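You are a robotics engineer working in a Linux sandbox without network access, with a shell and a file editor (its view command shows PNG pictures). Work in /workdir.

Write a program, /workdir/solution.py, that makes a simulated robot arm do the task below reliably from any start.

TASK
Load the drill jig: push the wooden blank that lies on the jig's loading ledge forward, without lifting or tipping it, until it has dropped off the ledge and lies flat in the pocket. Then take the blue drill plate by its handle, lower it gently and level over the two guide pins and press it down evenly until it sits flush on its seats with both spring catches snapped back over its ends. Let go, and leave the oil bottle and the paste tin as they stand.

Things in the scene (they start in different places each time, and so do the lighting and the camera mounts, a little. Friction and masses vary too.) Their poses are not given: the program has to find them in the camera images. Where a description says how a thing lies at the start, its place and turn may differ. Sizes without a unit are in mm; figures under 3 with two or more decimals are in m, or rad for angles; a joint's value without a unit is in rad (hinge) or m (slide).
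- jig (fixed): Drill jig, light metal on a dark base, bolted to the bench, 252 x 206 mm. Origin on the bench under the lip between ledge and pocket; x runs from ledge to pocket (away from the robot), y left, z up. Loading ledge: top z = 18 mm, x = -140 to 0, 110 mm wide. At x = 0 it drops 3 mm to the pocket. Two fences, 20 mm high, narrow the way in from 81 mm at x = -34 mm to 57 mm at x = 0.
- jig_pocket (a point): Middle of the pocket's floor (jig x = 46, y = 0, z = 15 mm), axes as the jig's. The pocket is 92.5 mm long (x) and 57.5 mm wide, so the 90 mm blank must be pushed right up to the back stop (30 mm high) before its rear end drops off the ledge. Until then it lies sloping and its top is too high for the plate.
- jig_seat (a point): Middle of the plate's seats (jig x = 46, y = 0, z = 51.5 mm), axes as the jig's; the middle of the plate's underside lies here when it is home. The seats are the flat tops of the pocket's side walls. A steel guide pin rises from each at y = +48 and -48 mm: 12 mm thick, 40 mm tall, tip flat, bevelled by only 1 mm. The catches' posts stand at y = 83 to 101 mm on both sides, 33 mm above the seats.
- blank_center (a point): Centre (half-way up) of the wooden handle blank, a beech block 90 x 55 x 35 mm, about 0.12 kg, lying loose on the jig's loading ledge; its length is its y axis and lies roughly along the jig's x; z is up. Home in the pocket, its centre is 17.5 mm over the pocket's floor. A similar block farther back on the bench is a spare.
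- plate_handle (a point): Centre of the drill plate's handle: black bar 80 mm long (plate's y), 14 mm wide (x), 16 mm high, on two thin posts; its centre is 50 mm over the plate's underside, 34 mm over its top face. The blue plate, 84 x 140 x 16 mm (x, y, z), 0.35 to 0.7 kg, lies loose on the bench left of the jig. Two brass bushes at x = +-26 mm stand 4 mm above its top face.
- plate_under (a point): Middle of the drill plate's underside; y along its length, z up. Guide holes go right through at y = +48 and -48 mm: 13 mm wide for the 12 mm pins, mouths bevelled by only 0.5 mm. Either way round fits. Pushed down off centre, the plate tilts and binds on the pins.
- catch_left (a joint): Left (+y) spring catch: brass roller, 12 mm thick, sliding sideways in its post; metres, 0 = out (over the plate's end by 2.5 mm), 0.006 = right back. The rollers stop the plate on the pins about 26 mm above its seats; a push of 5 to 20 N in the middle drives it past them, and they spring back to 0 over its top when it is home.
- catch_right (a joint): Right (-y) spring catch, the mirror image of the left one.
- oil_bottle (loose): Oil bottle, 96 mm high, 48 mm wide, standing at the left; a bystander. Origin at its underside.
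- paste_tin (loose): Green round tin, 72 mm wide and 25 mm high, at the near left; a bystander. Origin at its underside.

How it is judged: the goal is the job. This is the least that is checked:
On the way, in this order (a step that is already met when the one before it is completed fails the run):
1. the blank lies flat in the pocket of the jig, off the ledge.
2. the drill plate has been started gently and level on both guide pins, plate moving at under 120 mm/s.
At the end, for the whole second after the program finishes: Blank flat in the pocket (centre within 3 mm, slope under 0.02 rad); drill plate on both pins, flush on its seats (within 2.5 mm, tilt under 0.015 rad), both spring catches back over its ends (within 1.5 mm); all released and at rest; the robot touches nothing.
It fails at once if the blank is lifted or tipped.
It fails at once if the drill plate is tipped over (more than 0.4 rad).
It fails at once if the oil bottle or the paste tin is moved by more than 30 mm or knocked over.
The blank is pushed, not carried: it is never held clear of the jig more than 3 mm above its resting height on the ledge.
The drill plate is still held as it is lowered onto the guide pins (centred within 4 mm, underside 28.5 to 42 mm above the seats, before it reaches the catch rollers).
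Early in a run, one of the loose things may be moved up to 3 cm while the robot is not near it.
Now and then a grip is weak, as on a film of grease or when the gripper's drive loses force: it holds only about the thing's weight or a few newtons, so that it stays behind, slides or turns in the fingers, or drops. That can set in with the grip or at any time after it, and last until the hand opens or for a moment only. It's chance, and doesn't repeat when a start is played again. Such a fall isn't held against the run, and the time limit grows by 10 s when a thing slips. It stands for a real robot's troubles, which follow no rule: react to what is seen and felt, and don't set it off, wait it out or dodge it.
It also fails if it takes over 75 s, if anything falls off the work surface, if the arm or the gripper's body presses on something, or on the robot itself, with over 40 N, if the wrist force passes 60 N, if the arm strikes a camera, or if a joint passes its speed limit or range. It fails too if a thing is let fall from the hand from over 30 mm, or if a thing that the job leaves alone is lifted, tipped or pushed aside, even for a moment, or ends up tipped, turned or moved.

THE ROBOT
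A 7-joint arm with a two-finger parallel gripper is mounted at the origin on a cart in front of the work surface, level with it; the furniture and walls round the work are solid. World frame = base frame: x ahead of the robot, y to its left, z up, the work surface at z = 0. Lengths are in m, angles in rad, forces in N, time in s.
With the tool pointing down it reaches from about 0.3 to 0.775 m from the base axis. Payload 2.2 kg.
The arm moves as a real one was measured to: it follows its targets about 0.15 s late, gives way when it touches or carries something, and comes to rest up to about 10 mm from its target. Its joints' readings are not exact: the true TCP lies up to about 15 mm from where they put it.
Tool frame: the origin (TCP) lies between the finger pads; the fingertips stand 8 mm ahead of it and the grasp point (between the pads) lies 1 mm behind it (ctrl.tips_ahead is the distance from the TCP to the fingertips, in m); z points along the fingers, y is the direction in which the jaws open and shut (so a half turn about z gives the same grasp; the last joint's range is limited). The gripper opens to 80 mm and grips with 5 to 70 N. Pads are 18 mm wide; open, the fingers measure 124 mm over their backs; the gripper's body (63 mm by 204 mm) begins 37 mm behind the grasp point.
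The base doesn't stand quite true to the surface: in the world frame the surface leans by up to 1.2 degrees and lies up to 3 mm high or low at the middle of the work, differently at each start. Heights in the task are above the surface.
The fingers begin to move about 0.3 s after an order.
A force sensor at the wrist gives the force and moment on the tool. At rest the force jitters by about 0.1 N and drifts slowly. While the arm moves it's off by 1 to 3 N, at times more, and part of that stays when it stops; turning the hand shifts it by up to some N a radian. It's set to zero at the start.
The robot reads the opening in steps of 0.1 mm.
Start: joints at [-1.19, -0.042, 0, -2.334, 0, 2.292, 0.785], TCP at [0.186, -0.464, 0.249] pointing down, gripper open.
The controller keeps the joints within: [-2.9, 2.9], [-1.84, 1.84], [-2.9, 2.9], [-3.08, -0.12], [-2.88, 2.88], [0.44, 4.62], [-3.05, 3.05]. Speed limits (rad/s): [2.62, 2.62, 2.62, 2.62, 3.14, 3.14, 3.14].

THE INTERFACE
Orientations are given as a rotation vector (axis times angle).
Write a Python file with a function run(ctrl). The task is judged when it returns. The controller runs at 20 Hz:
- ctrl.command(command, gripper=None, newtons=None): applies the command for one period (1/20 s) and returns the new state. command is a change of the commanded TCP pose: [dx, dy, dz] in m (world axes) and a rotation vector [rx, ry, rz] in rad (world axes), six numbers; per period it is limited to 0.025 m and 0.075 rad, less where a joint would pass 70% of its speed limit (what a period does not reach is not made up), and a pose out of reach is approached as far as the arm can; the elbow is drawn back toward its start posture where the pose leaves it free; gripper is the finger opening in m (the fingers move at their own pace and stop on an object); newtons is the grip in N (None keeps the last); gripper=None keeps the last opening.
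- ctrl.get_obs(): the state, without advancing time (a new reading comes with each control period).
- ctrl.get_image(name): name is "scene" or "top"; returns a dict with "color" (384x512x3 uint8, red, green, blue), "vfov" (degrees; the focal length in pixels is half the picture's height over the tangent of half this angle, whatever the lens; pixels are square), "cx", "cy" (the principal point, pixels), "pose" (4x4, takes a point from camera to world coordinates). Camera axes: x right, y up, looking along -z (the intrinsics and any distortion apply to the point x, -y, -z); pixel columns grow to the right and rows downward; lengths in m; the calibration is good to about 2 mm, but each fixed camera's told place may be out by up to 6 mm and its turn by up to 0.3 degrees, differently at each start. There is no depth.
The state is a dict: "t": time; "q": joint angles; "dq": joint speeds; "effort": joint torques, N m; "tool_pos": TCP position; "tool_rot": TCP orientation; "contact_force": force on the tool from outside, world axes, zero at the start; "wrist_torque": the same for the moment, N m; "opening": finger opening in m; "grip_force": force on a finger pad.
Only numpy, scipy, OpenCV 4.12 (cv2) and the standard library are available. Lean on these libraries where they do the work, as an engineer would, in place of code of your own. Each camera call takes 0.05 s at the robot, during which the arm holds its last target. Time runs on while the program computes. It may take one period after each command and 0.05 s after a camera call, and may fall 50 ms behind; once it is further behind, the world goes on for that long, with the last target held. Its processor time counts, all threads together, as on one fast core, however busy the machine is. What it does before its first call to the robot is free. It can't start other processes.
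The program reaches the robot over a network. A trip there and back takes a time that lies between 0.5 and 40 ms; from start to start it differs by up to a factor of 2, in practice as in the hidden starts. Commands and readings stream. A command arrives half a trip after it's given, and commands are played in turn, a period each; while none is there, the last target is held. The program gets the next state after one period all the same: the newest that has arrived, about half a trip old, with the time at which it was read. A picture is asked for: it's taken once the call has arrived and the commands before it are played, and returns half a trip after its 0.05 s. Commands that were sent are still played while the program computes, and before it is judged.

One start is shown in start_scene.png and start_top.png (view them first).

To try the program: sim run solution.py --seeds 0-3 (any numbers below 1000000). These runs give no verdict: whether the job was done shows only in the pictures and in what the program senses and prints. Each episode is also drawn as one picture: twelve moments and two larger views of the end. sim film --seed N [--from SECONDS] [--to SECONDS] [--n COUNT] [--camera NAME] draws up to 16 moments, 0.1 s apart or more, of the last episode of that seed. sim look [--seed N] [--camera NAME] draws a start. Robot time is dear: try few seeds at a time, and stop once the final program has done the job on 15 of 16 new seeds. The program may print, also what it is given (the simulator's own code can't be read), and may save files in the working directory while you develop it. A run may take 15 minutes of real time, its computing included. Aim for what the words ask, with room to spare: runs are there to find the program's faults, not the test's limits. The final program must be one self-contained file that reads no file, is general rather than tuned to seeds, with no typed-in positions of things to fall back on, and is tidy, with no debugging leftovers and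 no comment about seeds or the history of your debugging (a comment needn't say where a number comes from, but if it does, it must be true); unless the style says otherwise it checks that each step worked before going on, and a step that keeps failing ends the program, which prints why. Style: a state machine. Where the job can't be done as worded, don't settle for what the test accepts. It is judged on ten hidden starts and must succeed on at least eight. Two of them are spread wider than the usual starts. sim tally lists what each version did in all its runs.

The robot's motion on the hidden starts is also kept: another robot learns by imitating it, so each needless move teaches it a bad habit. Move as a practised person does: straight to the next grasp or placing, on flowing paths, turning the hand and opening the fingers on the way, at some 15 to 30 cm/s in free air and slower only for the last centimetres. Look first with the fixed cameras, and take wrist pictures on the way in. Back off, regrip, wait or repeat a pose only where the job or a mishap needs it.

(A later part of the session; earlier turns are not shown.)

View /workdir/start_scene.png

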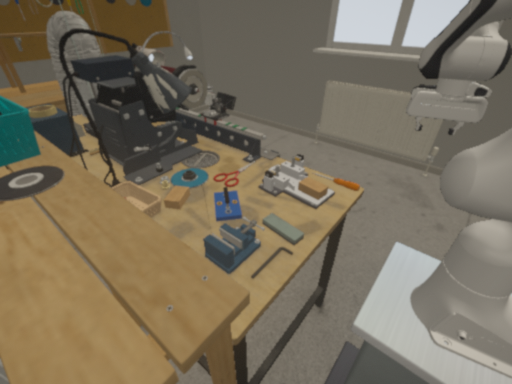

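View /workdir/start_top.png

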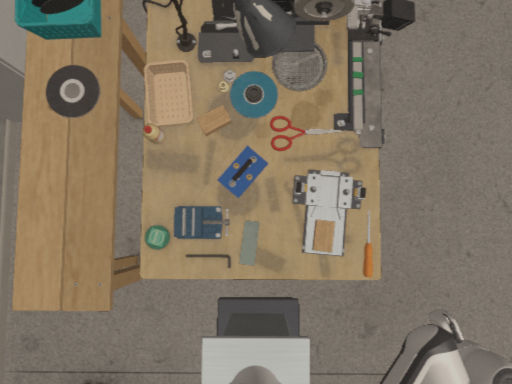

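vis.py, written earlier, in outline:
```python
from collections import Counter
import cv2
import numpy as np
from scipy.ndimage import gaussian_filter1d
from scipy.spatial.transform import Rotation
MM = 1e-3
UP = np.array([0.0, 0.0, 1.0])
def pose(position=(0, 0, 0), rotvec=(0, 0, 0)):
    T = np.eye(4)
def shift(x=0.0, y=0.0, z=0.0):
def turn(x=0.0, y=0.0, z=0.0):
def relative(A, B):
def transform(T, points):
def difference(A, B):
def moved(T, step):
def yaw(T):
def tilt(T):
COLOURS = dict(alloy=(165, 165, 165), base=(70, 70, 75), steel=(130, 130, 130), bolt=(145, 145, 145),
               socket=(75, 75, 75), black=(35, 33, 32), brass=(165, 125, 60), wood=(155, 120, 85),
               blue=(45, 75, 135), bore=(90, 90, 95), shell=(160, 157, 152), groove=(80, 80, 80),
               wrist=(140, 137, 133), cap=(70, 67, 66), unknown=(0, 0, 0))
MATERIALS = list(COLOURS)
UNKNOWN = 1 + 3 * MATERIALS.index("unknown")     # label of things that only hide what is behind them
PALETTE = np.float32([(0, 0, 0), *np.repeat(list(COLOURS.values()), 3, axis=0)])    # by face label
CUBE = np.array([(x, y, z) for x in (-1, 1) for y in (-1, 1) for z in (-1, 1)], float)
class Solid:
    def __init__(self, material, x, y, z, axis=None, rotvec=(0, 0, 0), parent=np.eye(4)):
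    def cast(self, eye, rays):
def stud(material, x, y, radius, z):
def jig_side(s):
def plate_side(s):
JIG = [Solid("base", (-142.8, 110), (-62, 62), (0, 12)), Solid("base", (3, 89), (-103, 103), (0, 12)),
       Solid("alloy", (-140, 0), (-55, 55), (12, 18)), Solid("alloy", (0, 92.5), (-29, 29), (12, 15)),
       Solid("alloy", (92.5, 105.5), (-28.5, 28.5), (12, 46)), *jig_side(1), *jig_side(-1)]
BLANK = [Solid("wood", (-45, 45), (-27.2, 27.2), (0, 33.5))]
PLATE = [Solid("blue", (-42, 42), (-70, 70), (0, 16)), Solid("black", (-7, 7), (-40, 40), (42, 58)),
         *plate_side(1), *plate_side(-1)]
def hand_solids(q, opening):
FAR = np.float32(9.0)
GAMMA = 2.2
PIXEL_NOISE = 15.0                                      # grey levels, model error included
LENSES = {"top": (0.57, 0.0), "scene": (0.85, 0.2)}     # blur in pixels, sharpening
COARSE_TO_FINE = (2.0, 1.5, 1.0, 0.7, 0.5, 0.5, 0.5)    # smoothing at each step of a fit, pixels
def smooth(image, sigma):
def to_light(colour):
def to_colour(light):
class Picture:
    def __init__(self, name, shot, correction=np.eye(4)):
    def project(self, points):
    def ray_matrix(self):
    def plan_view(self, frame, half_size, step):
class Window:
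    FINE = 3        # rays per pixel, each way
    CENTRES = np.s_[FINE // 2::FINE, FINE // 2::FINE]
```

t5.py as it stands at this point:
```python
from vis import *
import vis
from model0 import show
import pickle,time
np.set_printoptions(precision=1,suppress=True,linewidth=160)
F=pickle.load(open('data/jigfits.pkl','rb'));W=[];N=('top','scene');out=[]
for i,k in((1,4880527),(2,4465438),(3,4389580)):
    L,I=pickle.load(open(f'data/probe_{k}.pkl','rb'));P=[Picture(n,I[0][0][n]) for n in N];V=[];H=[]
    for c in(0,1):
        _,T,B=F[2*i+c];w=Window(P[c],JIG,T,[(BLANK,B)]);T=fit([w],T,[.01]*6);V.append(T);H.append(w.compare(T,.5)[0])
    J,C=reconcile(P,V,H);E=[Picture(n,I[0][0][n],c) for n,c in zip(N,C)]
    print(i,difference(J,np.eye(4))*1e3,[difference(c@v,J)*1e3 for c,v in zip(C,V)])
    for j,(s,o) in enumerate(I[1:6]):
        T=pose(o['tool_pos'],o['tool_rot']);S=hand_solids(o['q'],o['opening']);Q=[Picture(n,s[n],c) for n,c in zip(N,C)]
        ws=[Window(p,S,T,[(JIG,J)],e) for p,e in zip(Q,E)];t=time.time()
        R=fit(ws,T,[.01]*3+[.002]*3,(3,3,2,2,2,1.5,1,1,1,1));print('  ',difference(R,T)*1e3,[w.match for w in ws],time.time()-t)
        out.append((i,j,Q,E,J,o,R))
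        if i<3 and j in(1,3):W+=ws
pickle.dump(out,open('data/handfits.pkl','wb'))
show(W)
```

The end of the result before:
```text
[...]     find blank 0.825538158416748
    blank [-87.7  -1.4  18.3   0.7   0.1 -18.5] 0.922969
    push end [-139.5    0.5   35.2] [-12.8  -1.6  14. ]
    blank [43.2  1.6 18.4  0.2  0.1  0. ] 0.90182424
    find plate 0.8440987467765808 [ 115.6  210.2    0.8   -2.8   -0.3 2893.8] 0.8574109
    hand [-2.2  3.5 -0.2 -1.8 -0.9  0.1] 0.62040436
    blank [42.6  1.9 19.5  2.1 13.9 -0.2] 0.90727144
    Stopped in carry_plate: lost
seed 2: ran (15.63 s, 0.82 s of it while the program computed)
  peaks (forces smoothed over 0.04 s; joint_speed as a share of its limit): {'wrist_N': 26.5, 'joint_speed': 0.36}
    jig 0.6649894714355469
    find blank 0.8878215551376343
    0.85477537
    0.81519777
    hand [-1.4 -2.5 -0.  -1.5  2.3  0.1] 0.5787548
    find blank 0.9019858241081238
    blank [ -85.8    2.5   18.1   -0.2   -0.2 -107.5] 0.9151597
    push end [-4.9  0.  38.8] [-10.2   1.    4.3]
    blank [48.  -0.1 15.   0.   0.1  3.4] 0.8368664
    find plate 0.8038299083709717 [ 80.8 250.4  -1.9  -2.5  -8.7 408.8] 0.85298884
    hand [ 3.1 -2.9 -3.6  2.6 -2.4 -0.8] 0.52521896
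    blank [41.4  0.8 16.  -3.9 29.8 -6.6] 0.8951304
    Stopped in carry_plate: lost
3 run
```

```bash
cd /workdir; cat > lg.py <<'E'
from vis import *
import pickle,sys
np.set_printoptions(precision=1,suppress=True,linewidth=220)
d=pickle.load(open(f'data/r{sys.argv[1]}.pkl','rb'));J=d['jig']
for k,(s,T,C,P,o) in enumerate(d['log']):
    if float(sys.argv[2])<o['t']<float(sys.argv[3]) and k%int(sys.argv[4])==0: print('%.2f'%o['t'],s[:9],relative(J,P)[:3,3]*1e3,'e',difference(P,T)*1e3,'c',difference(C,P)[:3]*1e3,'F',o['contact_force'],'%.1f %.0f'%(o['opening']*1e3,o['grip_force']))
E
cat > im.py <<'E'
from vis import *
import pickle,sys
d=pickle.load(open(f'data/r{sys.argv[1]}.pkl','rb'));I=[d['im'][int(k)] for k in sys.argv[2:]]
print([(k,i[0]) for k,i in enumerate(d['im'])])
r=lambda a:cv2.resize(a,None,fx=3,fy=3,interpolation=cv2.INTER_CUBIC)
cv2.imwrite('z.png',np.vstack([np.hstack([r(i[1][n]['colour'][y:y+170,x:x+200]) for i in I]) for n,y,x in((0,110,170),(1,80,160))])[...,::-1])
E
python3 lg.py 1 2.3 11 2; python3 lg.py 2 4 12 3; python3 im.py 2 1 2 3; ls pics
```

View /workdir/z.png

```text
2.33 reach_bla [-190.6  -27.4   93.4] e [ -12.6  -14.2   17.2    3.     8.  -112.7] c [ 18.4  11.  -25.2] F [0.7 2.  0.8] 20.0 0
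2.43 reach_bla [-181.2  -15.8   82.1] e [ -8.6 -11.8  17.3  -1.4   3.3 -75.3] c [ 14.6   5.6 -26.5] F [-0.3  0.3  0.2] 20.0 0
2.53 reach_bla [-175.4  -10.3   69.9] e [ -4.4 -11.3  13.8  -1.7   0.7 -47.7] c [ 10.3   5.8 -23.6] F [-0.   2.1  0.6] 20.0 0
2.63 reach_bla [-172.5   -6.3   57.1] e [ -2.1  -9.2   5.2   1.4   1.9 -37. ] c [  7.8   6.1 -12.9] F [0.6 0.7 0.4] 20.0 0
2.73 reach_bla [-170.7   -1.8   47. ] e [ -1.1  -5.   -3.9   3.6   3.2 -31.8] c [6.8 2.9 1.5] F [-0.1  0.5 -0.2] 20.0 0
2.83 reach_bla [-168.6    1.2   43.7] e [  0.6  -1.7  -7.3   1.9   0.5 -23.4] c [ 4.8 -1.1 10.3] F [ 0.3  1.2 -0.8] 20.0 0
2.93 reach_bla [-165.9    1.1   45.7] e [  3.3  -1.4  -5.3  -2.   -5.6 -14.2] c [ 0.4 -1.7 10.5] F [-0.3  0.4  0.4] 20.0 0
3.03 reach_bla [-163.6    0.1   49.1] e [  5.7  -2.2  -2.   -7.3 -12.9  -7.4] c [-5.   0.1  6.9] F [0.7 0.5 0.3] 20.0 0
3.13 reach_bla [-163.1   -0.2   51.1] e [  6.3  -2.4   0.  -10.9 -16.4  -2.5] c [-8.8  1.5  3.4] F [0.1 0.7 0.8] 20.0 0
3.23 reach_bla [-165.9    0.9   50.5] e [  3.4  -1.6  -0.5 -10.6 -12.2  -0.8] c [-7.1  1.4  3.5] F [ 0.6  1.1 -0.5] 20.0 0
3.60 push_blan [-169.7    1.6   48.9] e [-0.6 -1.5 -2.  -7.8 -6.  -2.6] c [-0.7  1.3  6.8] F [ 0.3  0.9 -0.2] 20.0 0
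3.70 push_blan [-169.3    1.8   49.2] e [-1.4 -1.1 -0.9 -7.7 -6.8 -2. ] c [0.  1.4 6.1] F [ 0.   0.6 -0.4] 20.0 0
3.80 push_blan [-168.4    2.2   50. ] e [-3.8 -0.2  2.3 -7.9 -8.5 -0.2] c [2.4 0.5 2.5] F [0.5 0.9 0.1] 20.0 0
3.90 push_blan [-167.3    2.8   50.4] e [-8.   1.2  6.2 -6.3 -8.   1.1] c [ 6.7 -1.6 -3.2] F [-0.6  1.  -0.1] 20.0 0
4.00 push_blan [-164.8    2.7   51. ] e [-11.7   1.8  10.1  -3.1  -6.9   1.6] c [ 10.5  -3.6 -10.2] F [-0.4  1.4 -0.2] 20.0 0
4.10 push_blan [-161.2   -0.    50.6] e [-13.9  -0.7  11.4  -1.1  -5.9   0.6] c [ 12.8  -1.4 -15.9] F [-0.4  0.9  0.4] 20.0 0
4.20 push_blan [-156.6   -2.7   46.9] e [-15.2  -3.5   8.    0.5  -3.6  -0.6] c [ 13.8   3.  -15.4] F [-0.1 -0.2  0.7] 20.0 0
4.30 push_blan [-150.8   -2.4   40.7] e [-16.1  -3.4   1.9   4.1   0.9  -0.1] c [14.5  4.2 -8.4] F [ 0.8  0.6 -0.2] 20.0 0
4.40 push_blan [-143.4   -0.2   36. ] e [-16.   -1.3  -2.8   6.5   2.6   1.1] c [14.5  1.4 -0.3] F [-0.3  1.2  0.5] 20.0 0
4.50 push_blan [-139.2    0.5   35.5] e [ 0.3  0.   0.3 -1.6  2.2 -4.4] c [-1.7 -0.3 -3.9] F [-4.5  0.8  2.4] 20.0 1
4.72 push_blan [-137.6    0.8   35.6] e [ 1.9  0.5  0.3 -3.3  2.4 -2.7] c [-5.9 -0.9 -5.1] F [0.1 2.  6. ] 20.0 3
5.04 reach_pla [-138.5    0.4   35.5] e [ 1.5  0.1 -1.1 -0.6  2.2 -1.8] c [-4.7 -0.6 -2.8] F [2.1 2.3 4.1] 20.0 2
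5.14 reach_pla [-138.5    0.4   35.6] e [ 3.2  0.3 -7.2 -0.4  2.  -0.7] c [-7.2 -0.8  4.2] F [2.1 2.  3.4] 20.0 1
5.24 reach_pla [-138.7    0.3   35.7] e [  6.4   0.5 -20.    0.4   1.4   0.6] c [-12.   -1.1  21.2] F [1.3 1.8 0.8] 20.0 0
5.34 reach_pla [-140.8   -0.7   38.6] e [  6.   -3.  -33.4   2.   -3.9  -1.1] c [-13.7   2.7  44. ] F [-0.6  0.2 -1.7] 20.0 0
5.44 reach_pla [-141.2   -1.2   52. ] e [  0.6 -11.5 -35.    4.9 -18.1   7.2] c [-9.1 14.  55.3] F [-0.1  0.4 -2.5] 20.0 0
5.54 reach_pla [-137.2    1.4   77.1] e [ -8.4 -22.6 -21.9   7.8 -30.6  25.9] c [-0.2 30.6 43.8] F [ 0.8 -1.4  0.8] 21.6 0
5.64 reach_pla [-128.9   14.2  105. ] e [-18.6 -26.4  -3.6   9.4 -32.   39.6] c [11.7 40.  16.7] F [ 1.5 -1.   0.8] 30.1 0
5.74 reach_pla [-117.3   39.   124.2] e [-28.2 -18.6   8.9   2.1 -25.7  46.8] c [26.3 30.9 -8.9] F [-0.9  1.4  1.6] 39.9 0
5.84 reach_pla [-101.2   65.9  130.8] e [-34.2  -8.6  12.7  -4.8 -24.8  45.6] c [ 39.1  11.4 -22.5] F [0.  3.  1.3] 48.2 0
5.94 reach_pla [-81.8  81.  129.7] e [-35.7 -10.2  11.4  -3.  -29.6  36.7] c [ 46.8   3.8 -26.1] F [-1.3  2.8  0.1] 49.7 0
6.04 reach_pla [-58.4  83.7 123.6] e [-31.9 -23.6   6.    6.  -30.7  26.8] c [ 45.9  18.4 -21.4] F [-0.3 -0.7  1.4] 50.0 0
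6.14 reach_pla [-32.5  88.  115.5] e [-25.8 -35.2  -1.6  15.6 -25.5  24. ] c [ 38.7  39.6 -10.5] F [ 1.4 -0.6  0.3] 50.0 0
6.24 reach_pla [ -6.7 106.9 109.5] e [-21.7 -32.3  -7.   22.6 -19.1  29.9] c [31.5 43.6  0.8] F [0.5 0.4 0.4] 50.0 0
6.34 reach_pla [ 16.3 137.1 109.5] e [-21.9 -18.6  -6.3  23.8 -16.5  38.1] c [29.6 25.6  4.7] F [-0.8  1.4 -2.3] 50.0 0
6.44 reach_pla [ 35.1 162.4 115.2] e [-25.4 -10.3   0.1  16.1 -18.3  40.7] c [34.   6.3 -1.9] F [ 1.1  3.6 -0.2] 50.0 0
6.54 reach_pla [ 52.1 172.3 121.5] e [-28.3 -17.1   7.4   3.8 -22.   35.5] c [ 40.1   8.  -14. ] F [-0.5  2.9  0.8] 50.0 0
6.64 reach_pla [ 70.8 173.7 123.1] e [-25.5 -29.   12.2  -4.4 -23.   26.7] c [ 39.9  26.3 -24.6] F [-0.6 -1.3  1.3] 50.0 0
6.74 reach_pla [ 91.4 182.2 117. ] e [-15.7 -27.4  13.5  -4.2 -16.5  19.4] c [ 29.3  34.2 -29.5] F [ 0.9 -2.9  2.6] 50.0 0
6.84 reach_pla [108.9 201.4 103.3] e [-4.4 -9.3  9.6  0.6 -2.9 14.9] c [ 13.7  15.9 -24.8] F [ 1.5  2.3 -1.7] 50.0 0
6.94 reach_pla [117.6 218.   85.5] e [ 1.5  8.  -1.1  0.2 10.3 12.1] c [  3.6 -11.9  -7.9] F [ 0.3  4.2 -0.1] 50.0 0
7.04 reach_pla [120.2 218.5  77.4] e [ 3.8  8.8 -6.7 -9.  14.5  7. ] c [ -0.3 -21.    8.4] F [1.6 4.3 1.1] 50.0 0
7.14 reach_pla [121.4 205.   78.1] e [  6.9  -4.3  -5.8 -21.3  11.   -8.2] c [-6.6 -5.4  9. ] F [ 0.3  1.6 -0.1] 50.0 0
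7.24 reach_pla [121.1 195.   79.9] e [  8.  -14.3  -4.  -25.7   9.6 -17.7] c [-11.8  15.9   8. ] F [ 0.8 -2.  -0.7] 50.0 0
7.34 reach_pla [118.3 199.6  82. ] e [  4.6 -10.1  -1.8 -17.2  13.1 -13.9] c [-10.3  18.6   5.6] F [-0.6 -1.2  0.1] 50.0 0
7.44 reach_pla [114.8 212.5  83.4] e [-0.6  2.2 -0.3 -6.9 17.7 -3.1] c [-3.2  2.8  3.4] F [-0.1  1.9  1.2] 50.0 0
7.54 reach_pla [113.  219.9  83.8] e [-3.3  9.3  0.1 -3.5 16.2  4.7] c [  2.7 -12.5   2.4] F [-0.9  2.4  0.4] 50.0 0
7.77 reach_pla [115.5 202.2  82.7] e [  1.5  -7.9  -1.1 -10.3   3.2  -5.3] c [-0.6  0.8  3.6] F [ 0.6 -1.5  0.8] 50.0 0
7.95 grasp_pla [116.  200.5  82.8] e [ 2.3 -9.5 -0.4 -8.1  1.3 -6.7] c [-5.2 16.5  3.7] F [ 0.7 -0.2  0.2] 50.0 0
8.05 grasp_pla [115.6 206.9  82.8] e [ 0.9 -3.2  2.2 -2.2  2.8 -2.4] c [-4.4 11.8  0.9] F [-0.4  1.1 -0.8] 50.0 0
8.15 grasp_pla [114.2 216.4  82.2] e [-1.7  5.9  7.   2.   5.6  6.9] c [-0.5 -2.7 -5.2] F [0.7 0.8 0.3] 50.0 0
8.25 grasp_pla [112.2 218.8  80. ] e [-4.1  8.1 12.3  2.   7.6  9.8] c [  4.3 -11.3 -13.3] F [-0.6  2.5  0.2] 50.0 0
8.35 grasp_pla [111.4 211.8  76.5] e [-3.9  1.  16.6 -2.2  3.1  0.9] c [  6.6  -4.4 -21.2] F [-1.6  3.7 10.1] 50.0 5
8.45 grasp_pla [113.6 207.4  76.3] e [-1.2 -3.1 22.6 -2.3 -6.3 -5.9] c [  3.6   3.8 -33.6] F [-2.1  3.1 19.4] 50.0 10
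8.55 grasp_pla [113.7 207.4  75.9] e [-0.1  0.1 -0.2 -0.3  0.3  0.2] c [  1.8   1.6 -16. ] F [-5.4 -0.5 31.2] 50.0 15
8.65 grasp_pla [114.  207.3  76.5] e [ 0.3  0.   0.4 -1.1 -1.   0.3] c [ 1.   0.1 -6.8] F [-3.9  0.7 15. ] 50.1 7
8.75 grasp_pla [114.2 207.2  76.8] e [ 0.5 -0.   0.6  1.5 -1.  -2.7] c [ 0.4  0.2 -7.8] F [-1.4  1.7 10.6] 50.0 5
8.85 grasp_pla [114.2 207.2  76.8] e [ 0.5 -0.1  0.7  3.8 -0.5 -3.8] c [ 0.2  0.3 -8.1] F [-1.4  1.7 11. ] 50.0 5
8.95 grasp_pla [114.2 206.6  76.7] e [ 0.5 -0.6  0.6  2.7 -0.6 -3.2] c [-0.   0.8 -8.3] F [-2.5 -0.6 11.3] 48.4 6
9.05 grasp_pla [114.3 203.6  76.6] e [ 1.1 -3.6  0.5 -1.9 -1.2 -3.3] c [-1.   5.5 -8.3] F [-1.1 -2.3 11.1] 40.0 6
9.15 grasp_pla [114.4 201.6  76.5] e [ 1.4 -5.5  0.4 -4.8 -1.7 -1.8] c [-2.  10.6 -8.3] F [-0.2 -3.1 11.3] 30.2 6
9.25 grasp_pla [114.4 203.3  76.5] e [ 1.2 -3.9  0.4 -3.3 -2.  -0.1] c [-2.4 11.  -8.4] F [ 0.8 -2.5  9.9] 20.2 5
9.35 grasp_pla [114.3 207.3  76.5] e [ 0.5  0.1  0.4 -0.  -1.5  1.4] c [-1.7  6.2 -8.6] F [ 0.  -2.4  9.1] 10.2 5
9.45 grasp_pla [114.1 209.9  76.5] e [-0.   2.6  0.4  1.8 -0.9  1.9] c [-0.9  1.  -8.7] F [ 0.  -1.2  9.5] 1.9 5
9.55 grasp_pla [114.1 209.6  76.4] e [ 0.   2.3  0.3  2.4 -0.6 -0.3] c [-0.8  0.  -8.7] F [-2.2  0.4 12.1] 0.4 6
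9.65 grasp_pla [114.1 209.5  76.4] e [ 0.   2.2  0.4  4.8 -0.  -1.6] c [-0.8 -0.5 -8.9] F [-2.2  1.  12.1] 0.4 6
9.75 grasp_pla [114.1 209.5  76.4] e [ 0.   2.2  0.3  5.5  0.2 -1.2] c [-0.8 -1.3 -9. ] F [-2.3  1.5 12.5] 0.4 6
9.85 grasp_pla [114.1 209.4  76.4] e [ 0.   2.1  0.3  4.5  0.  -0.4] c [-0.8 -2.  -9.1] F [-2.6  1.8 12.6] 0.4 6
9.95 grasp_pla [114.1 209.4  76.4] e [ 0.   2.2  0.3  3.1 -0.2  0.1] c [-0.8 -2.7 -9.2] F [-2.7  2.3 12.5] 0.4 6
10.05 grasp_pla [114.  209.4  76.4] e [ 0.   2.1  0.3  2.4 -0.3  0.1] c [-0.8 -3.4 -9.3] F [-2.6  2.9 12.8] 0.4 6
10.15 carry_pla [114.  209.3  76.4] e [ 0.   2.1  0.1  2.5 -0.2  0.1] c [-0.8 -4.1 -9.2] F [-2.6  3.3 12.8] 0.4 6
10.25 carry_pla [114.1 209.1  76.4] e [ 0.1  1.9 -2.   2.7 -0.4  0.3] c [-0.9 -4.5 -7. ] F [-0.9  3.7 11.9] 0.4 6
10.35 carry_pla [114.3 208.5  76.5] e [ 0.4  1.6 -8.6  2.3 -1.2  0.3] c [-1.4 -4.7  1. ] F [0.  3.4 9.2] 0.4 4
10.45 carry_pla [114.5 207.   77. ] e [  1.2   1.9 -22.    0.6  -2.1  -1.6] c [-2.6 -5.1 19.1] F [0.1 2.3 2.3] 0.4 1
10.55 carry_pla [116.  203.2  80.3] e [  3.9   2.3 -39.2  -2.3  -7.8  -6.1] c [-6.5 -5.  46.6] F [-0.4 -0.5 -3. ] 0.4 0
10.65 carry_pla [120.3 199.4  97.3] e [ 10.    5.2 -46.5  -3.3 -23.7 -10.6] c [-16.9  -7.   65.8] F [ 0.9 -0.  -3.9] 0.4 0
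10.75 carry_pla [121.5 196.1 131.9] e [ 13.9  12.  -33.6  -5.4 -27.6 -16.6] c [-27.3 -15.1  56. ] F [ 1.1  1.9 -2.8] 0.4 0
10.85 carry_pla [115.1 190.2 172.8] e [ 11.8  21.8  -5.7  -8.4 -16.4 -27.3] c [-29.6 -28.7  16.6] F [-0.5  4.1  4.2] 0.4 0
10.95 carry_pla [100.9 176.2 197.6] e [  4.1  29.   14.7 -11.2   0.1 -40.5] c [-20.5 -40.  -23.1] F [1.3 3.9 6.8] 0.4 0
4.07 push_blan [-164.7    5.2   51.7] e [-13.    3.7  10.9  -1.5  -7.    1.4] c [ 12.3  -4.9 -12.8] F [ 0.8  0.1 -0.4] 20.0 0
4.22 push_blan [-156.6    1.5   48.1] e [-14.8   0.7   8.8   1.7  -4.   -0.8] c [ 14.2  -1.2 -16.3] F [-0.1  0.2  0.5] 20.0 0
4.37 push_blan [-147.7    0.6   38.9] e [-15.6   0.4  -0.2   3.9   0.6  -0.9] c [15.3  1.5 -5.7] F [-1.3  0.1 -0.4] 20.0 0
4.52 push_blan [-136.3    3.4   35. ] e [-14.1   3.7  -4.1   3.   -2.6   0.5] c [13.6 -3.3  3.1] F [-1.3  0.5  0.5] 20.0 0
4.67 push_blan [-124.5    2.8   38.3] e [-12.8   3.5  -0.7   0.5  -5.4   0. ] c [12.1 -4.9  0.1] F [0.2 0.5 0.7] 20.0 0
4.82 push_blan [-114.4   -0.4   41.6] e [-13.9   0.9   2.5   0.3  -1.6  -0.6] c [13.4 -1.  -5.4] F [ 0.4  0.8 -0.3] 20.0 0
4.97 push_blan [-105.    -0.3   42.2] e [-17.1   1.7   3.1   1.8   0.9   0.3] c [16.7 -0.5 -8.7] F [-1.5 -0.6  0.5] 20.0 0
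5.12 push_blan [-93.5   1.7  40. ] e [-19.8   4.1   0.9   2.3  -0.9   0.6] c [19.2 -4.4 -6.9] F [-0.6 -0.6 -0.3] 20.0 0
5.27 push_blan [-79.    0.7  38.4] e [-20.4   3.2  -0.7   1.3  -2.2  -0.2] c [19.7 -4.5 -4.2] F [-0.1  0.3  0.5] 20.0 0
5.42 push_blan [-63.5  -1.   39.1] e [-20.1   1.4  -0.1   1.4  -1.3  -0.3] c [19.6 -1.4 -4.6] F [-1.3  0.7 -0.2] 20.0 0
5.57 push_blan [-48.7   0.   39.9] e [-19.9   2.4   0.7   2.6  -0.3   0.3] c [19.4 -2.1 -6.2] F [-1.3  0.6  0.5] 20.0 0
5.72 push_blan [-34.4   1.3  39.6] e [-17.3   3.4   0.5   2.5  -0.4   0.5] c [16.7 -4.3 -6.5] F [ 0.5 -0.5  0.8] 20.0 0
5.87 push_blan [-22.1   0.2  38.2] e [-11.9   1.7  -0.9   1.3  -0.1  -0.1] c [11.2 -3.  -4.5] F [-0.4 -1.3  0.2] 20.0 0
6.02 push_blan [-14.3  -0.7  37.3] e [-8.8  0.4 -1.8  1.   0.8 -0.1] c [ 8.2 -0.8 -2.2] F [-0.3  0.1  0.1] 20.0 0
6.17 push_blan [-9.4  0.  37.8] e [-8.4  1.1 -1.3  1.5  1.1  0.3] c [ 7.8 -1.3 -1.9] F [-0.3  0.1 -0. ] 20.0 0
6.32 push_blan [-5.5  0.6 38.9] e [-8.8  1.7 -0.2  1.6  1.7  0.3] c [ 8.2 -2.7 -3.3] F [-2.3 -0.2  0.2] 20.0 1
6.47 push_blan [-5.1  0.1 38.7] e [-13.    1.7  -0.4   2.5   9.5   1.3] c [12.3 -2.5 -3. ] F [-6.6  1.5  3.7] 20.0 3
6.62 push_blan [-4.9  0.  38.8] e [-17.3   2.1  -0.3   3.   13.3   2.6] c [16.6 -3.  -3. ] F [-10.3   1.3   4.5] 20.0 5
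6.88 push_blan [-6.1 -0.  37.5] e [-1.2  0.1 -1.3  0.6  4.  -0.2] c [ 0.6 -1.  -2.1] F [ 0.2 -0.1  0.3] 20.0 0
7.27 reach_pla [-6.3  0.  37.2] e [-0.2  0.1 -5.3  0.8  4.5 -0.7] c [ 0.9 -1.1  4.2] F [-0.  -0.   0.2] 20.0 0
7.42 reach_pla [-5.9  0.  37.9] e [  5.3  -0.7 -21.3   0.2   3.1  -0.6] c [-5.6 -0.3 26.1] F [-0.3 -0.1 -1. ] 20.0 0
7.57 reach_pla [-6.4  0.1 48.7] e [  6.8  -9.1 -35.   -1.4  -9.  -12.9] c [-11.6   9.9  53. ] F [-3.8  0.2 -2.6] 20.0 2
7.72 reach_pla [-5.1  5.5 85.7] e [ -2.5 -28.5 -18.5  -2.6 -33.8 -40.6] c [-3.6 38.2 40.2] F [-1.  -2.8 -1.8] 21.6 0
7.87 reach_pla [ -3.2  41.1 125.7] e [-14.3 -26.5   9.5   7.2 -36.2 -51.5] c [ 8.8 42.3 -8.1] F [-2.6 -1.8  3. ] 34.9 0
8.02 reach_pla [ -4.4  90.4 129.1] e [-28.5 -12.2  10.8  13.2 -20.1 -53.5] c [ 33.5  13.3 -23.8] F [-1.3  2.1  2.5] 48.2 0
8.17 reach_pla [ 13.6 115.6 115.7] e [-27.  -24.5  -1.2   8.  -25.7 -66.4] c [41.8 18.8 -8.2] F [-0.5 -1.  -0.3] 50.0 0
8.32 reach_pla [ 43.  137.9 110.1] e [-14.6 -41.4  -5.2   4.9 -32.2 -79.2] c [25.7 48.9  3.4] F [ 0.6 -1.9 -0.7] 50.0 0
8.47 reach_pla [ 57.7 189.1 114.7] e [-12.9 -27.1   1.9  12.7 -24.5 -68. ] c [18.2 37.1 -3.9] F [ 3.4 -2.1  0.3] 50.0 0
8.62 reach_pla [ 62.1 235.7 116.9] e [-16.3  -6.   12.5   8.1 -12.4 -47.7] c [ 25.1  -0.6 -21.1] F [-0.7  2.5 -0.8] 50.0 0
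8.77 reach_pla [ 74.5 244.  104.4] e [ -6.9  -6.4  14.5  -4.2  -0.8 -41.3] c [ 18.   -6.3 -28.2] F [0.4 1.3 0.3] 50.0 0
8.92 reach_pla [ 84.1 237.1  78.8] e [  1.8 -14.2  -3.4 -10.9  13.7 -38.2] c [ 4.2 13.3 -3.1] F [ 0.2 -1.  -1.6] 50.0 0
9.07 reach_pla [ 86.  245.9  75.9] e [  4.8  -5.7  -5.2  -7.7  11.2 -21.2] c [-2.2 10.3  8.4] F [ 0.4 -1.1 -0.2] 50.0 0
9.22 reach_pla [ 84.4 257.9  79.6] e [ 4.7  6.3 -1.4 -5.4  5.3 -4.6] c [-4.7 -9.6  3.8] F [ 0.4  1.6 -0.6] 50.0 0
9.37 reach_pla [ 84.1 251.7  79.8] e [  3.6   0.2  -1.2 -11.6   7.1  -4.7] c [-5.7 -6.4  2.9] F [0.3 0.8 0.4] 50.0 0
9.52 reach_pla [ 82.8 243.4  78. ] e [  1.3  -7.9  -3.2 -15.8  12.9  -4.4] c [-3.5  9.9  7.2] F [-0.3 -1.3 -0.5] 50.0 0
9.88 grasp_pla [ 80.7 252.8  82.1] e [ 0.3  1.7  1.6 -6.   3.5  4.1] c [-1.9 -3.1  0.6] F [-0.2  0.5  0. ] 50.0 0
10.03 grasp_pla [ 79.8 250.2  80.6] e [-0.8 -0.7  5.  -7.2  6.4  0.2] c [-0.4 -0.8 -3.9] F [-0.3  0.9  0.7] 50.0 0
10.18 grasp_pla [ 78.1 247.7  77.1] e [-2.8 -3.  11.9 -5.6  6.3 -2.3] c [  3.4   4.5 -13.6] F [-0.  -0.2  0.5] 50.0 0
10.32 grasp_pla [ 77.7 248.1  73.5] e [-3.1 -2.5 19.5 -2.3  0.7 -1.8] c [  6.4   5.3 -26.9] F [-4.3 -1.3 14.9] 50.0 8
10.47 grasp_pla [ 78.4 248.4  73.1] e [ 0.5  0.1 -0.2  0.5 -2.4 -0. ] c [ 1.   1.5 -4.4] F [-7.2 -1.9 25.2] 50.0 13
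10.62 grasp_pla [ 78.8 248.4  73.7] e [ 0.9  0.1  0.5  1.6 -3.4 -0.9] c [-0.2  1.5 -5.6] F [-1.8 -0.   8.3] 50.0 4
10.78 grasp_pla [ 78.8 248.4  73.7] e [ 0.9  0.1  0.5  3.  -3.2 -1.1] c [-0.7  1.5 -5.8] F [-2.2  0.1  9.2] 50.0 5
10.93 grasp_pla [ 79.8 245.   73.7] e [ 1.5 -3.4  0.4 -0.5 -4.1 -0.4] c [-2.1  6.6 -5.9] F [ 0.9 -2.7  6.3] 40.0 3
11.07 grasp_pla [ 79.7 245.1  73.6] e [ 1.4 -3.3  0.3 -0.6 -4.   0.1] c [-3.1  9.9 -6. ] F [ 0.7 -2.8  6.1] 25.2 3
11.22 grasp_pla [ 78.3 250.   73.6] e [ 0.6  1.7  0.3  2.2 -3.4  3.8] c [-2.5  3.2 -6.1] F [ 0.6 -1.9  6.2] 10.2 3
11.38 grasp_pla [ 78.2 250.3  73.4] e [ 0.5  2.1  0.2  2.1 -3.2  2.4] c [-2.4  0.1 -6.2] F [1.6 0.2 5.7] 0.6 3
11.53 grasp_pla [ 78.2 250.1  73.4] e [ 0.6  1.9  0.2  4.5 -2.7 -1.5] c [-2.7 -0.3 -6.2] F [2.2 1.2 5.9] 0.4 3
11.68 grasp_pla [ 78.2 250.1  73.4] e [ 0.6  1.9  0.2  4.3 -2.7 -1. ] c [-3.  -1.3 -6.3] F [1.8 1.5 6.6] 0.4 3
11.82 grasp_pla [ 78.2 250.1  73.3] e [ 0.5  1.8  0.1  3.  -2.8  0.1] c [-3.3 -2.2 -6.3] F [1.9 2.  7.7] 0.4 4
11.97 grasp_pla [ 78.2 250.   73.3] e [ 0.5  1.8  0.1  2.6 -2.8  0.2] c [-3.5 -3.1 -6.3] F [1.9 2.7 8.6] 0.4 4
[(0, 'survey'), (1, 'reach_blank'), (2, 'push_blank'), (3, 'reach_plate')]
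film_11_1.png
film_11_2.png
film_11_3.png
film_14_0.png
film_14_1.png
film_14_2.png
look_1.png
```

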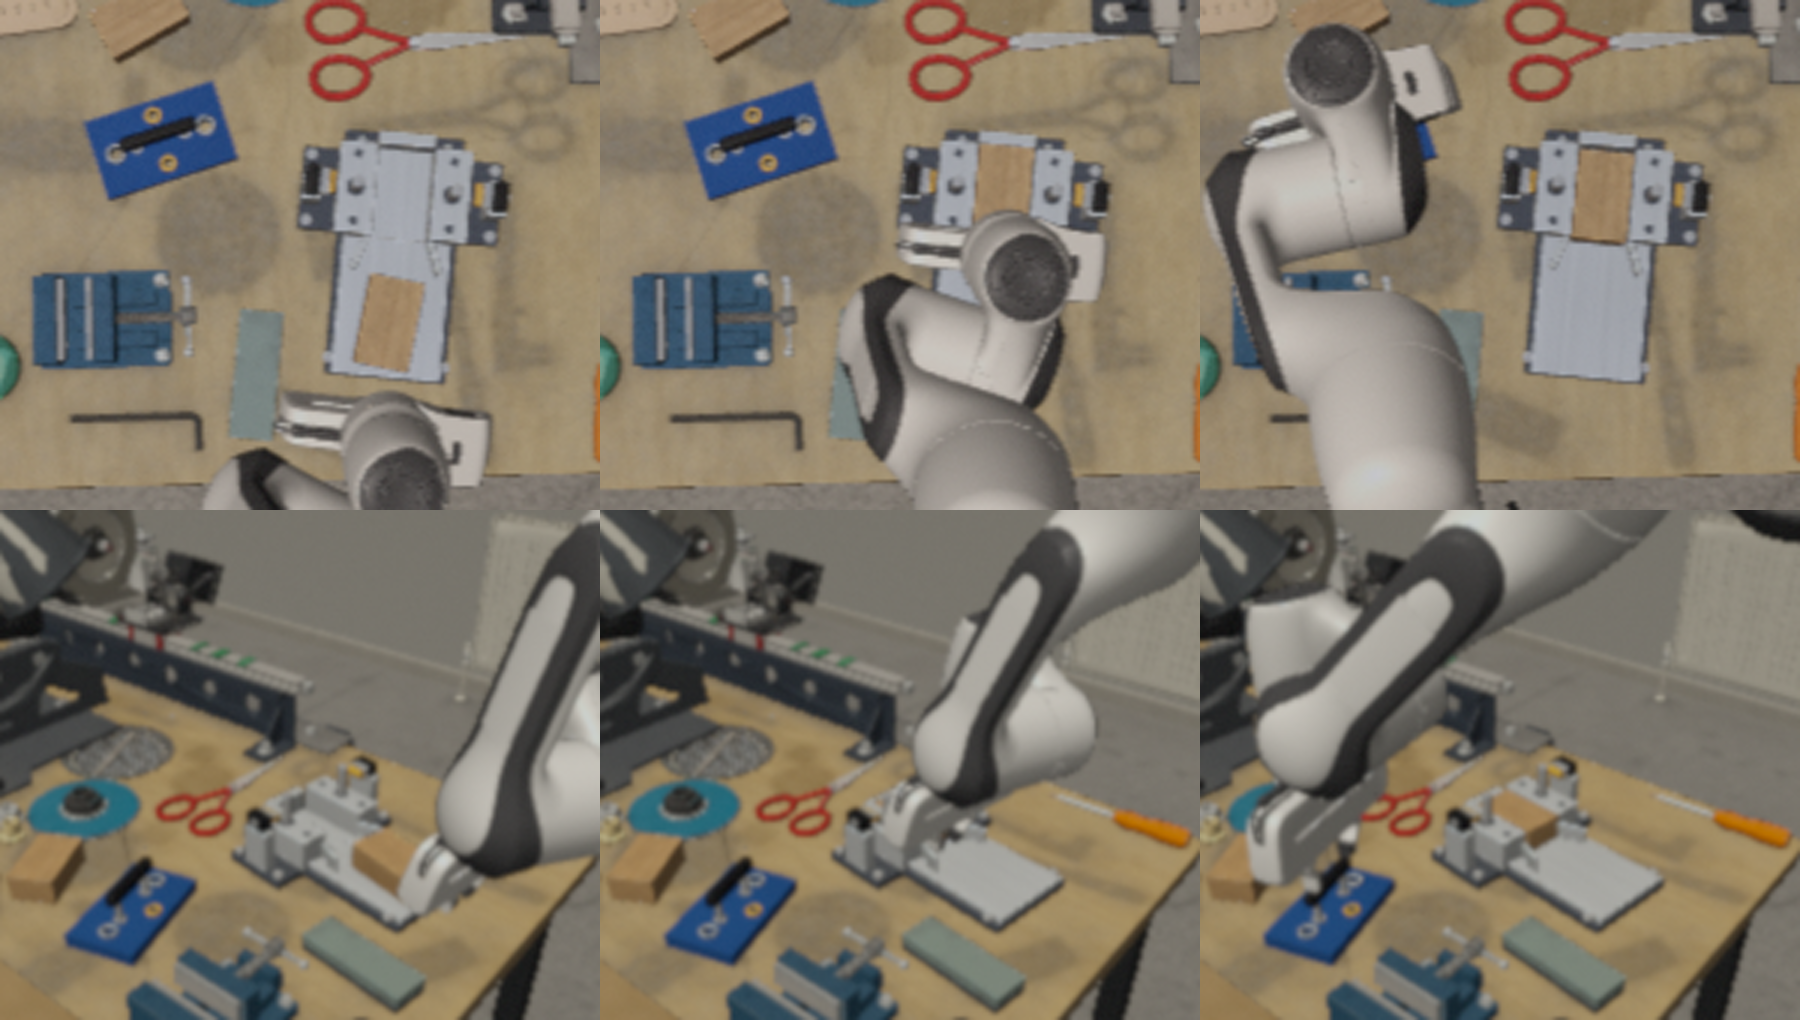

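```bash
cd /workdir; mkdir -p old; for i in 0 1 2; do cp data/r$i.pkl old/a$i.pkl; done; python3 lg.py 0 10.3 11.4 3; cat > id.py <<'E'
from vis import *
import pickle
from scipy.optimize import least_squares
np.set_printoptions(precision=3,suppress=True,linewidth=220)
for s in range(3):
    L=pickle.load(open(f'old/a{s}.pkl','rb'))['log'];L=[l for l in L if l[0] in('reach_blank','push_blank','reach_plate')]
    t=np.array([l[4]['t'] for l in L]);R=L[-1][3]
    U=np.array([difference(l[2],R) for l in L])*1e3;X=np.array([difference(l[3],R) for l in L])*1e3
    tt=np.arange(t[0],t[-1],.005)
    for ax in(0,1,2,5):
        def sim(p):
            w,z,d,f=p;u=np.interp(tt-d,t,U[:,ax]);x=X[0,ax];v=0;o=[]
            for k in u: o.append(x);v+=.005*(w*w*(k-x-f*np.tanh(v/5))-2*z*w*v);x+=v*.005
            return np.interp(t,tt,o)-X[:,ax]
        r=least_squares(sim,[10,.7,0.01,2],loss='soft_l1',x_scale=[1,.1,.01,1]);print(s,ax,r.x,'lag',2*r.x[1]/r.x[0]+r.x[2],np.abs(r.fun).mean())
E
python3 id.py
cat > t6.py <<'E'
from vis import *
import pickle
def load(f):
    d=pickle.load(open(f,'rb'));out=[]
    for a,P,*r in d['im']:
        Q=[]
        for p in P:
            q=Picture.__new__(Picture);q.__dict__=dict(p,colour=np.float32(p['colour']));Q.append(q)
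        out.append((a,Q,*r))
    d['im']=out;return d
if __name__=='__main__':
  H=pickle.load(open('data/handfits.pkl','rb'));d=load('old/a2.pkl');T=[]
  def tile(p,F):
    r=np.clip(p.plan_view(F,.12,.0004)*1.3,0,255).astype('u1')[:600,:600].copy()
    for k in range(-100,101,20):
        c=300+int(k*2.5);cv2.putText(r,str(k),(c-12,12),0,.35,(255,0,0));cv2.putText(r,str(k),(0,c+4),0,.35,(255,0,0))
        for m in range(-100,101,20):cv2.circle(r,(c,300+int(m*2.5)),1,(255,0,0))
    T.append(r)
  f=lambda h:pose(h[5]['tool_pos'],h[5]['tool_rot'])
  side=turn(y=-np.pi/2)
  tile(H[7][2][0],f(H[7])@shift(z=-90));tile(H[7][2][0],f(H[7])@shift(z=-135));tile(H[8][2][0],f(H[8])@shift(z=-135))
  tile(H[9][2][1],f(H[9])@shift(20,0,-60)@side);i=d['im'][3];tile(i[1][1],i[3]@shift(-20,0,-60)@side);i=d['im'][0];tile(i[1][1],i[3]@shift(-20,0,-60)@side)
  i=d['im'][3];tile(i[1][0],i[3]@shift(z=-135))
  for k in(7,8):tile(H[k][2][0],f(H[k])@turn(z=np.pi/4-H[k][5]['q'][6])@shift(z=-285))
  cv2.imwrite('z.png',np.vstack([np.hstack(T[k:k+3]) for k in(0,3,6)])[...,::-1])
E
python3 t6.py
```

View /workdir/z.png

```text
10.33 grasp_pla [ 41.  368.9  80.3] e [-3.   6.7  7.2 -2.1  4.7  7. ] c [ 3.4 -8.8 -7.2] F [-0.9  0.9 -0.3] 50.0 0
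10.48 grasp_pla [ 41.8 360.6  75.6] e [-3.5 -1.5 13.8 -8.3  2.6 -2. ] c [  6.8  -2.  -17.7] F [-0.4 -0.8  0.9] 50.0 0
10.63 grasp_pla [ 43.8 357.8  74. ] e [-1.9 -4.6 22.2 -4.4 -3.  -6.7] c [  5.4   7.3 -34.1] F [-6.2 -1.5 19.8] 50.0 10
10.78 grasp_pla [ 44.1 357.9  74.4] e [ 0.3 -0.   0.4  0.  -0.9  0. ] c [ 2.2 -0.1 -5.4] F [-5.8 -0.9 11.5] 50.0 6
10.93 grasp_pla [ 44.2 357.9  74.6] e [ 0.4 -0.   0.6  2.1 -0.8 -2.8] c [ 1.6 -0.  -6.4] F [-3.3  0.3  8.9] 50.0 5
11.08 grasp_pla [ 44.4 357.4  74.6] e [ 0.5 -0.6  0.6  2.2 -0.8 -4.2] c [ 1.3  0.5 -6.6] F [-2.7 -2.4  8.2] 48.4 4
11.23 grasp_pla [ 46.  352.3  74.5] e [ 1.4 -5.8  0.4 -3.1 -1.7 -5.8] c [-0.4  9.5 -6.7] F [-2.5 -3.7  9.5] 35.2 5
11.38 grasp_pla [ 45.8 353.9  74.6] e [ 1.4 -4.2  0.5 -2.8 -3.1 -2.1] c [-1.5 11.8 -7.1] F [-1.7 -4.7  8.5] 20.3 4
0 0 [13.42   0.815  0.015  5.348] lag 0.1364359918852259 2.672302971903258
0 1 [11.106  0.347  0.054  3.076] lag 0.11644459660120482 1.5072987753323035
0 2 [8.653 0.354 0.023 9.838] lag 0.1046410264380445 2.566456871055685
0 5 [16.44   0.992  0.065  7.976] lag 0.1859995394622739 6.7904709127086
1 0 [ 6.954  0.781 -0.066  3.526] lag 0.1586742726756652 2.9321120552829183
1 1 [11.533  0.373  0.065  1.014] lag 0.1294625702892931 1.5293685508924817
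1 2 [6.761 0.368 0.018 6.628] lag 0.12679525428706506 3.50348211484123
1 5 [25.316  1.112  0.095 11.807] lag 0.1832902841205096 4.78310530667087
2 0 [ 5.917  0.703 -0.104  5.572] lag 0.1331294050315869 2.3291044447669154
2 1 [11.849  0.346  0.071  1.367] lag 0.12890875327050288 1.3305707334074628
2 2 [ 7.683  0.314  0.014 10.698] lag 0.09595071350124115 2.8192322022413183
2 5 [21.314  1.598  0.04   3.194] lag 0.18994909259273593 6.4024664723256555
```

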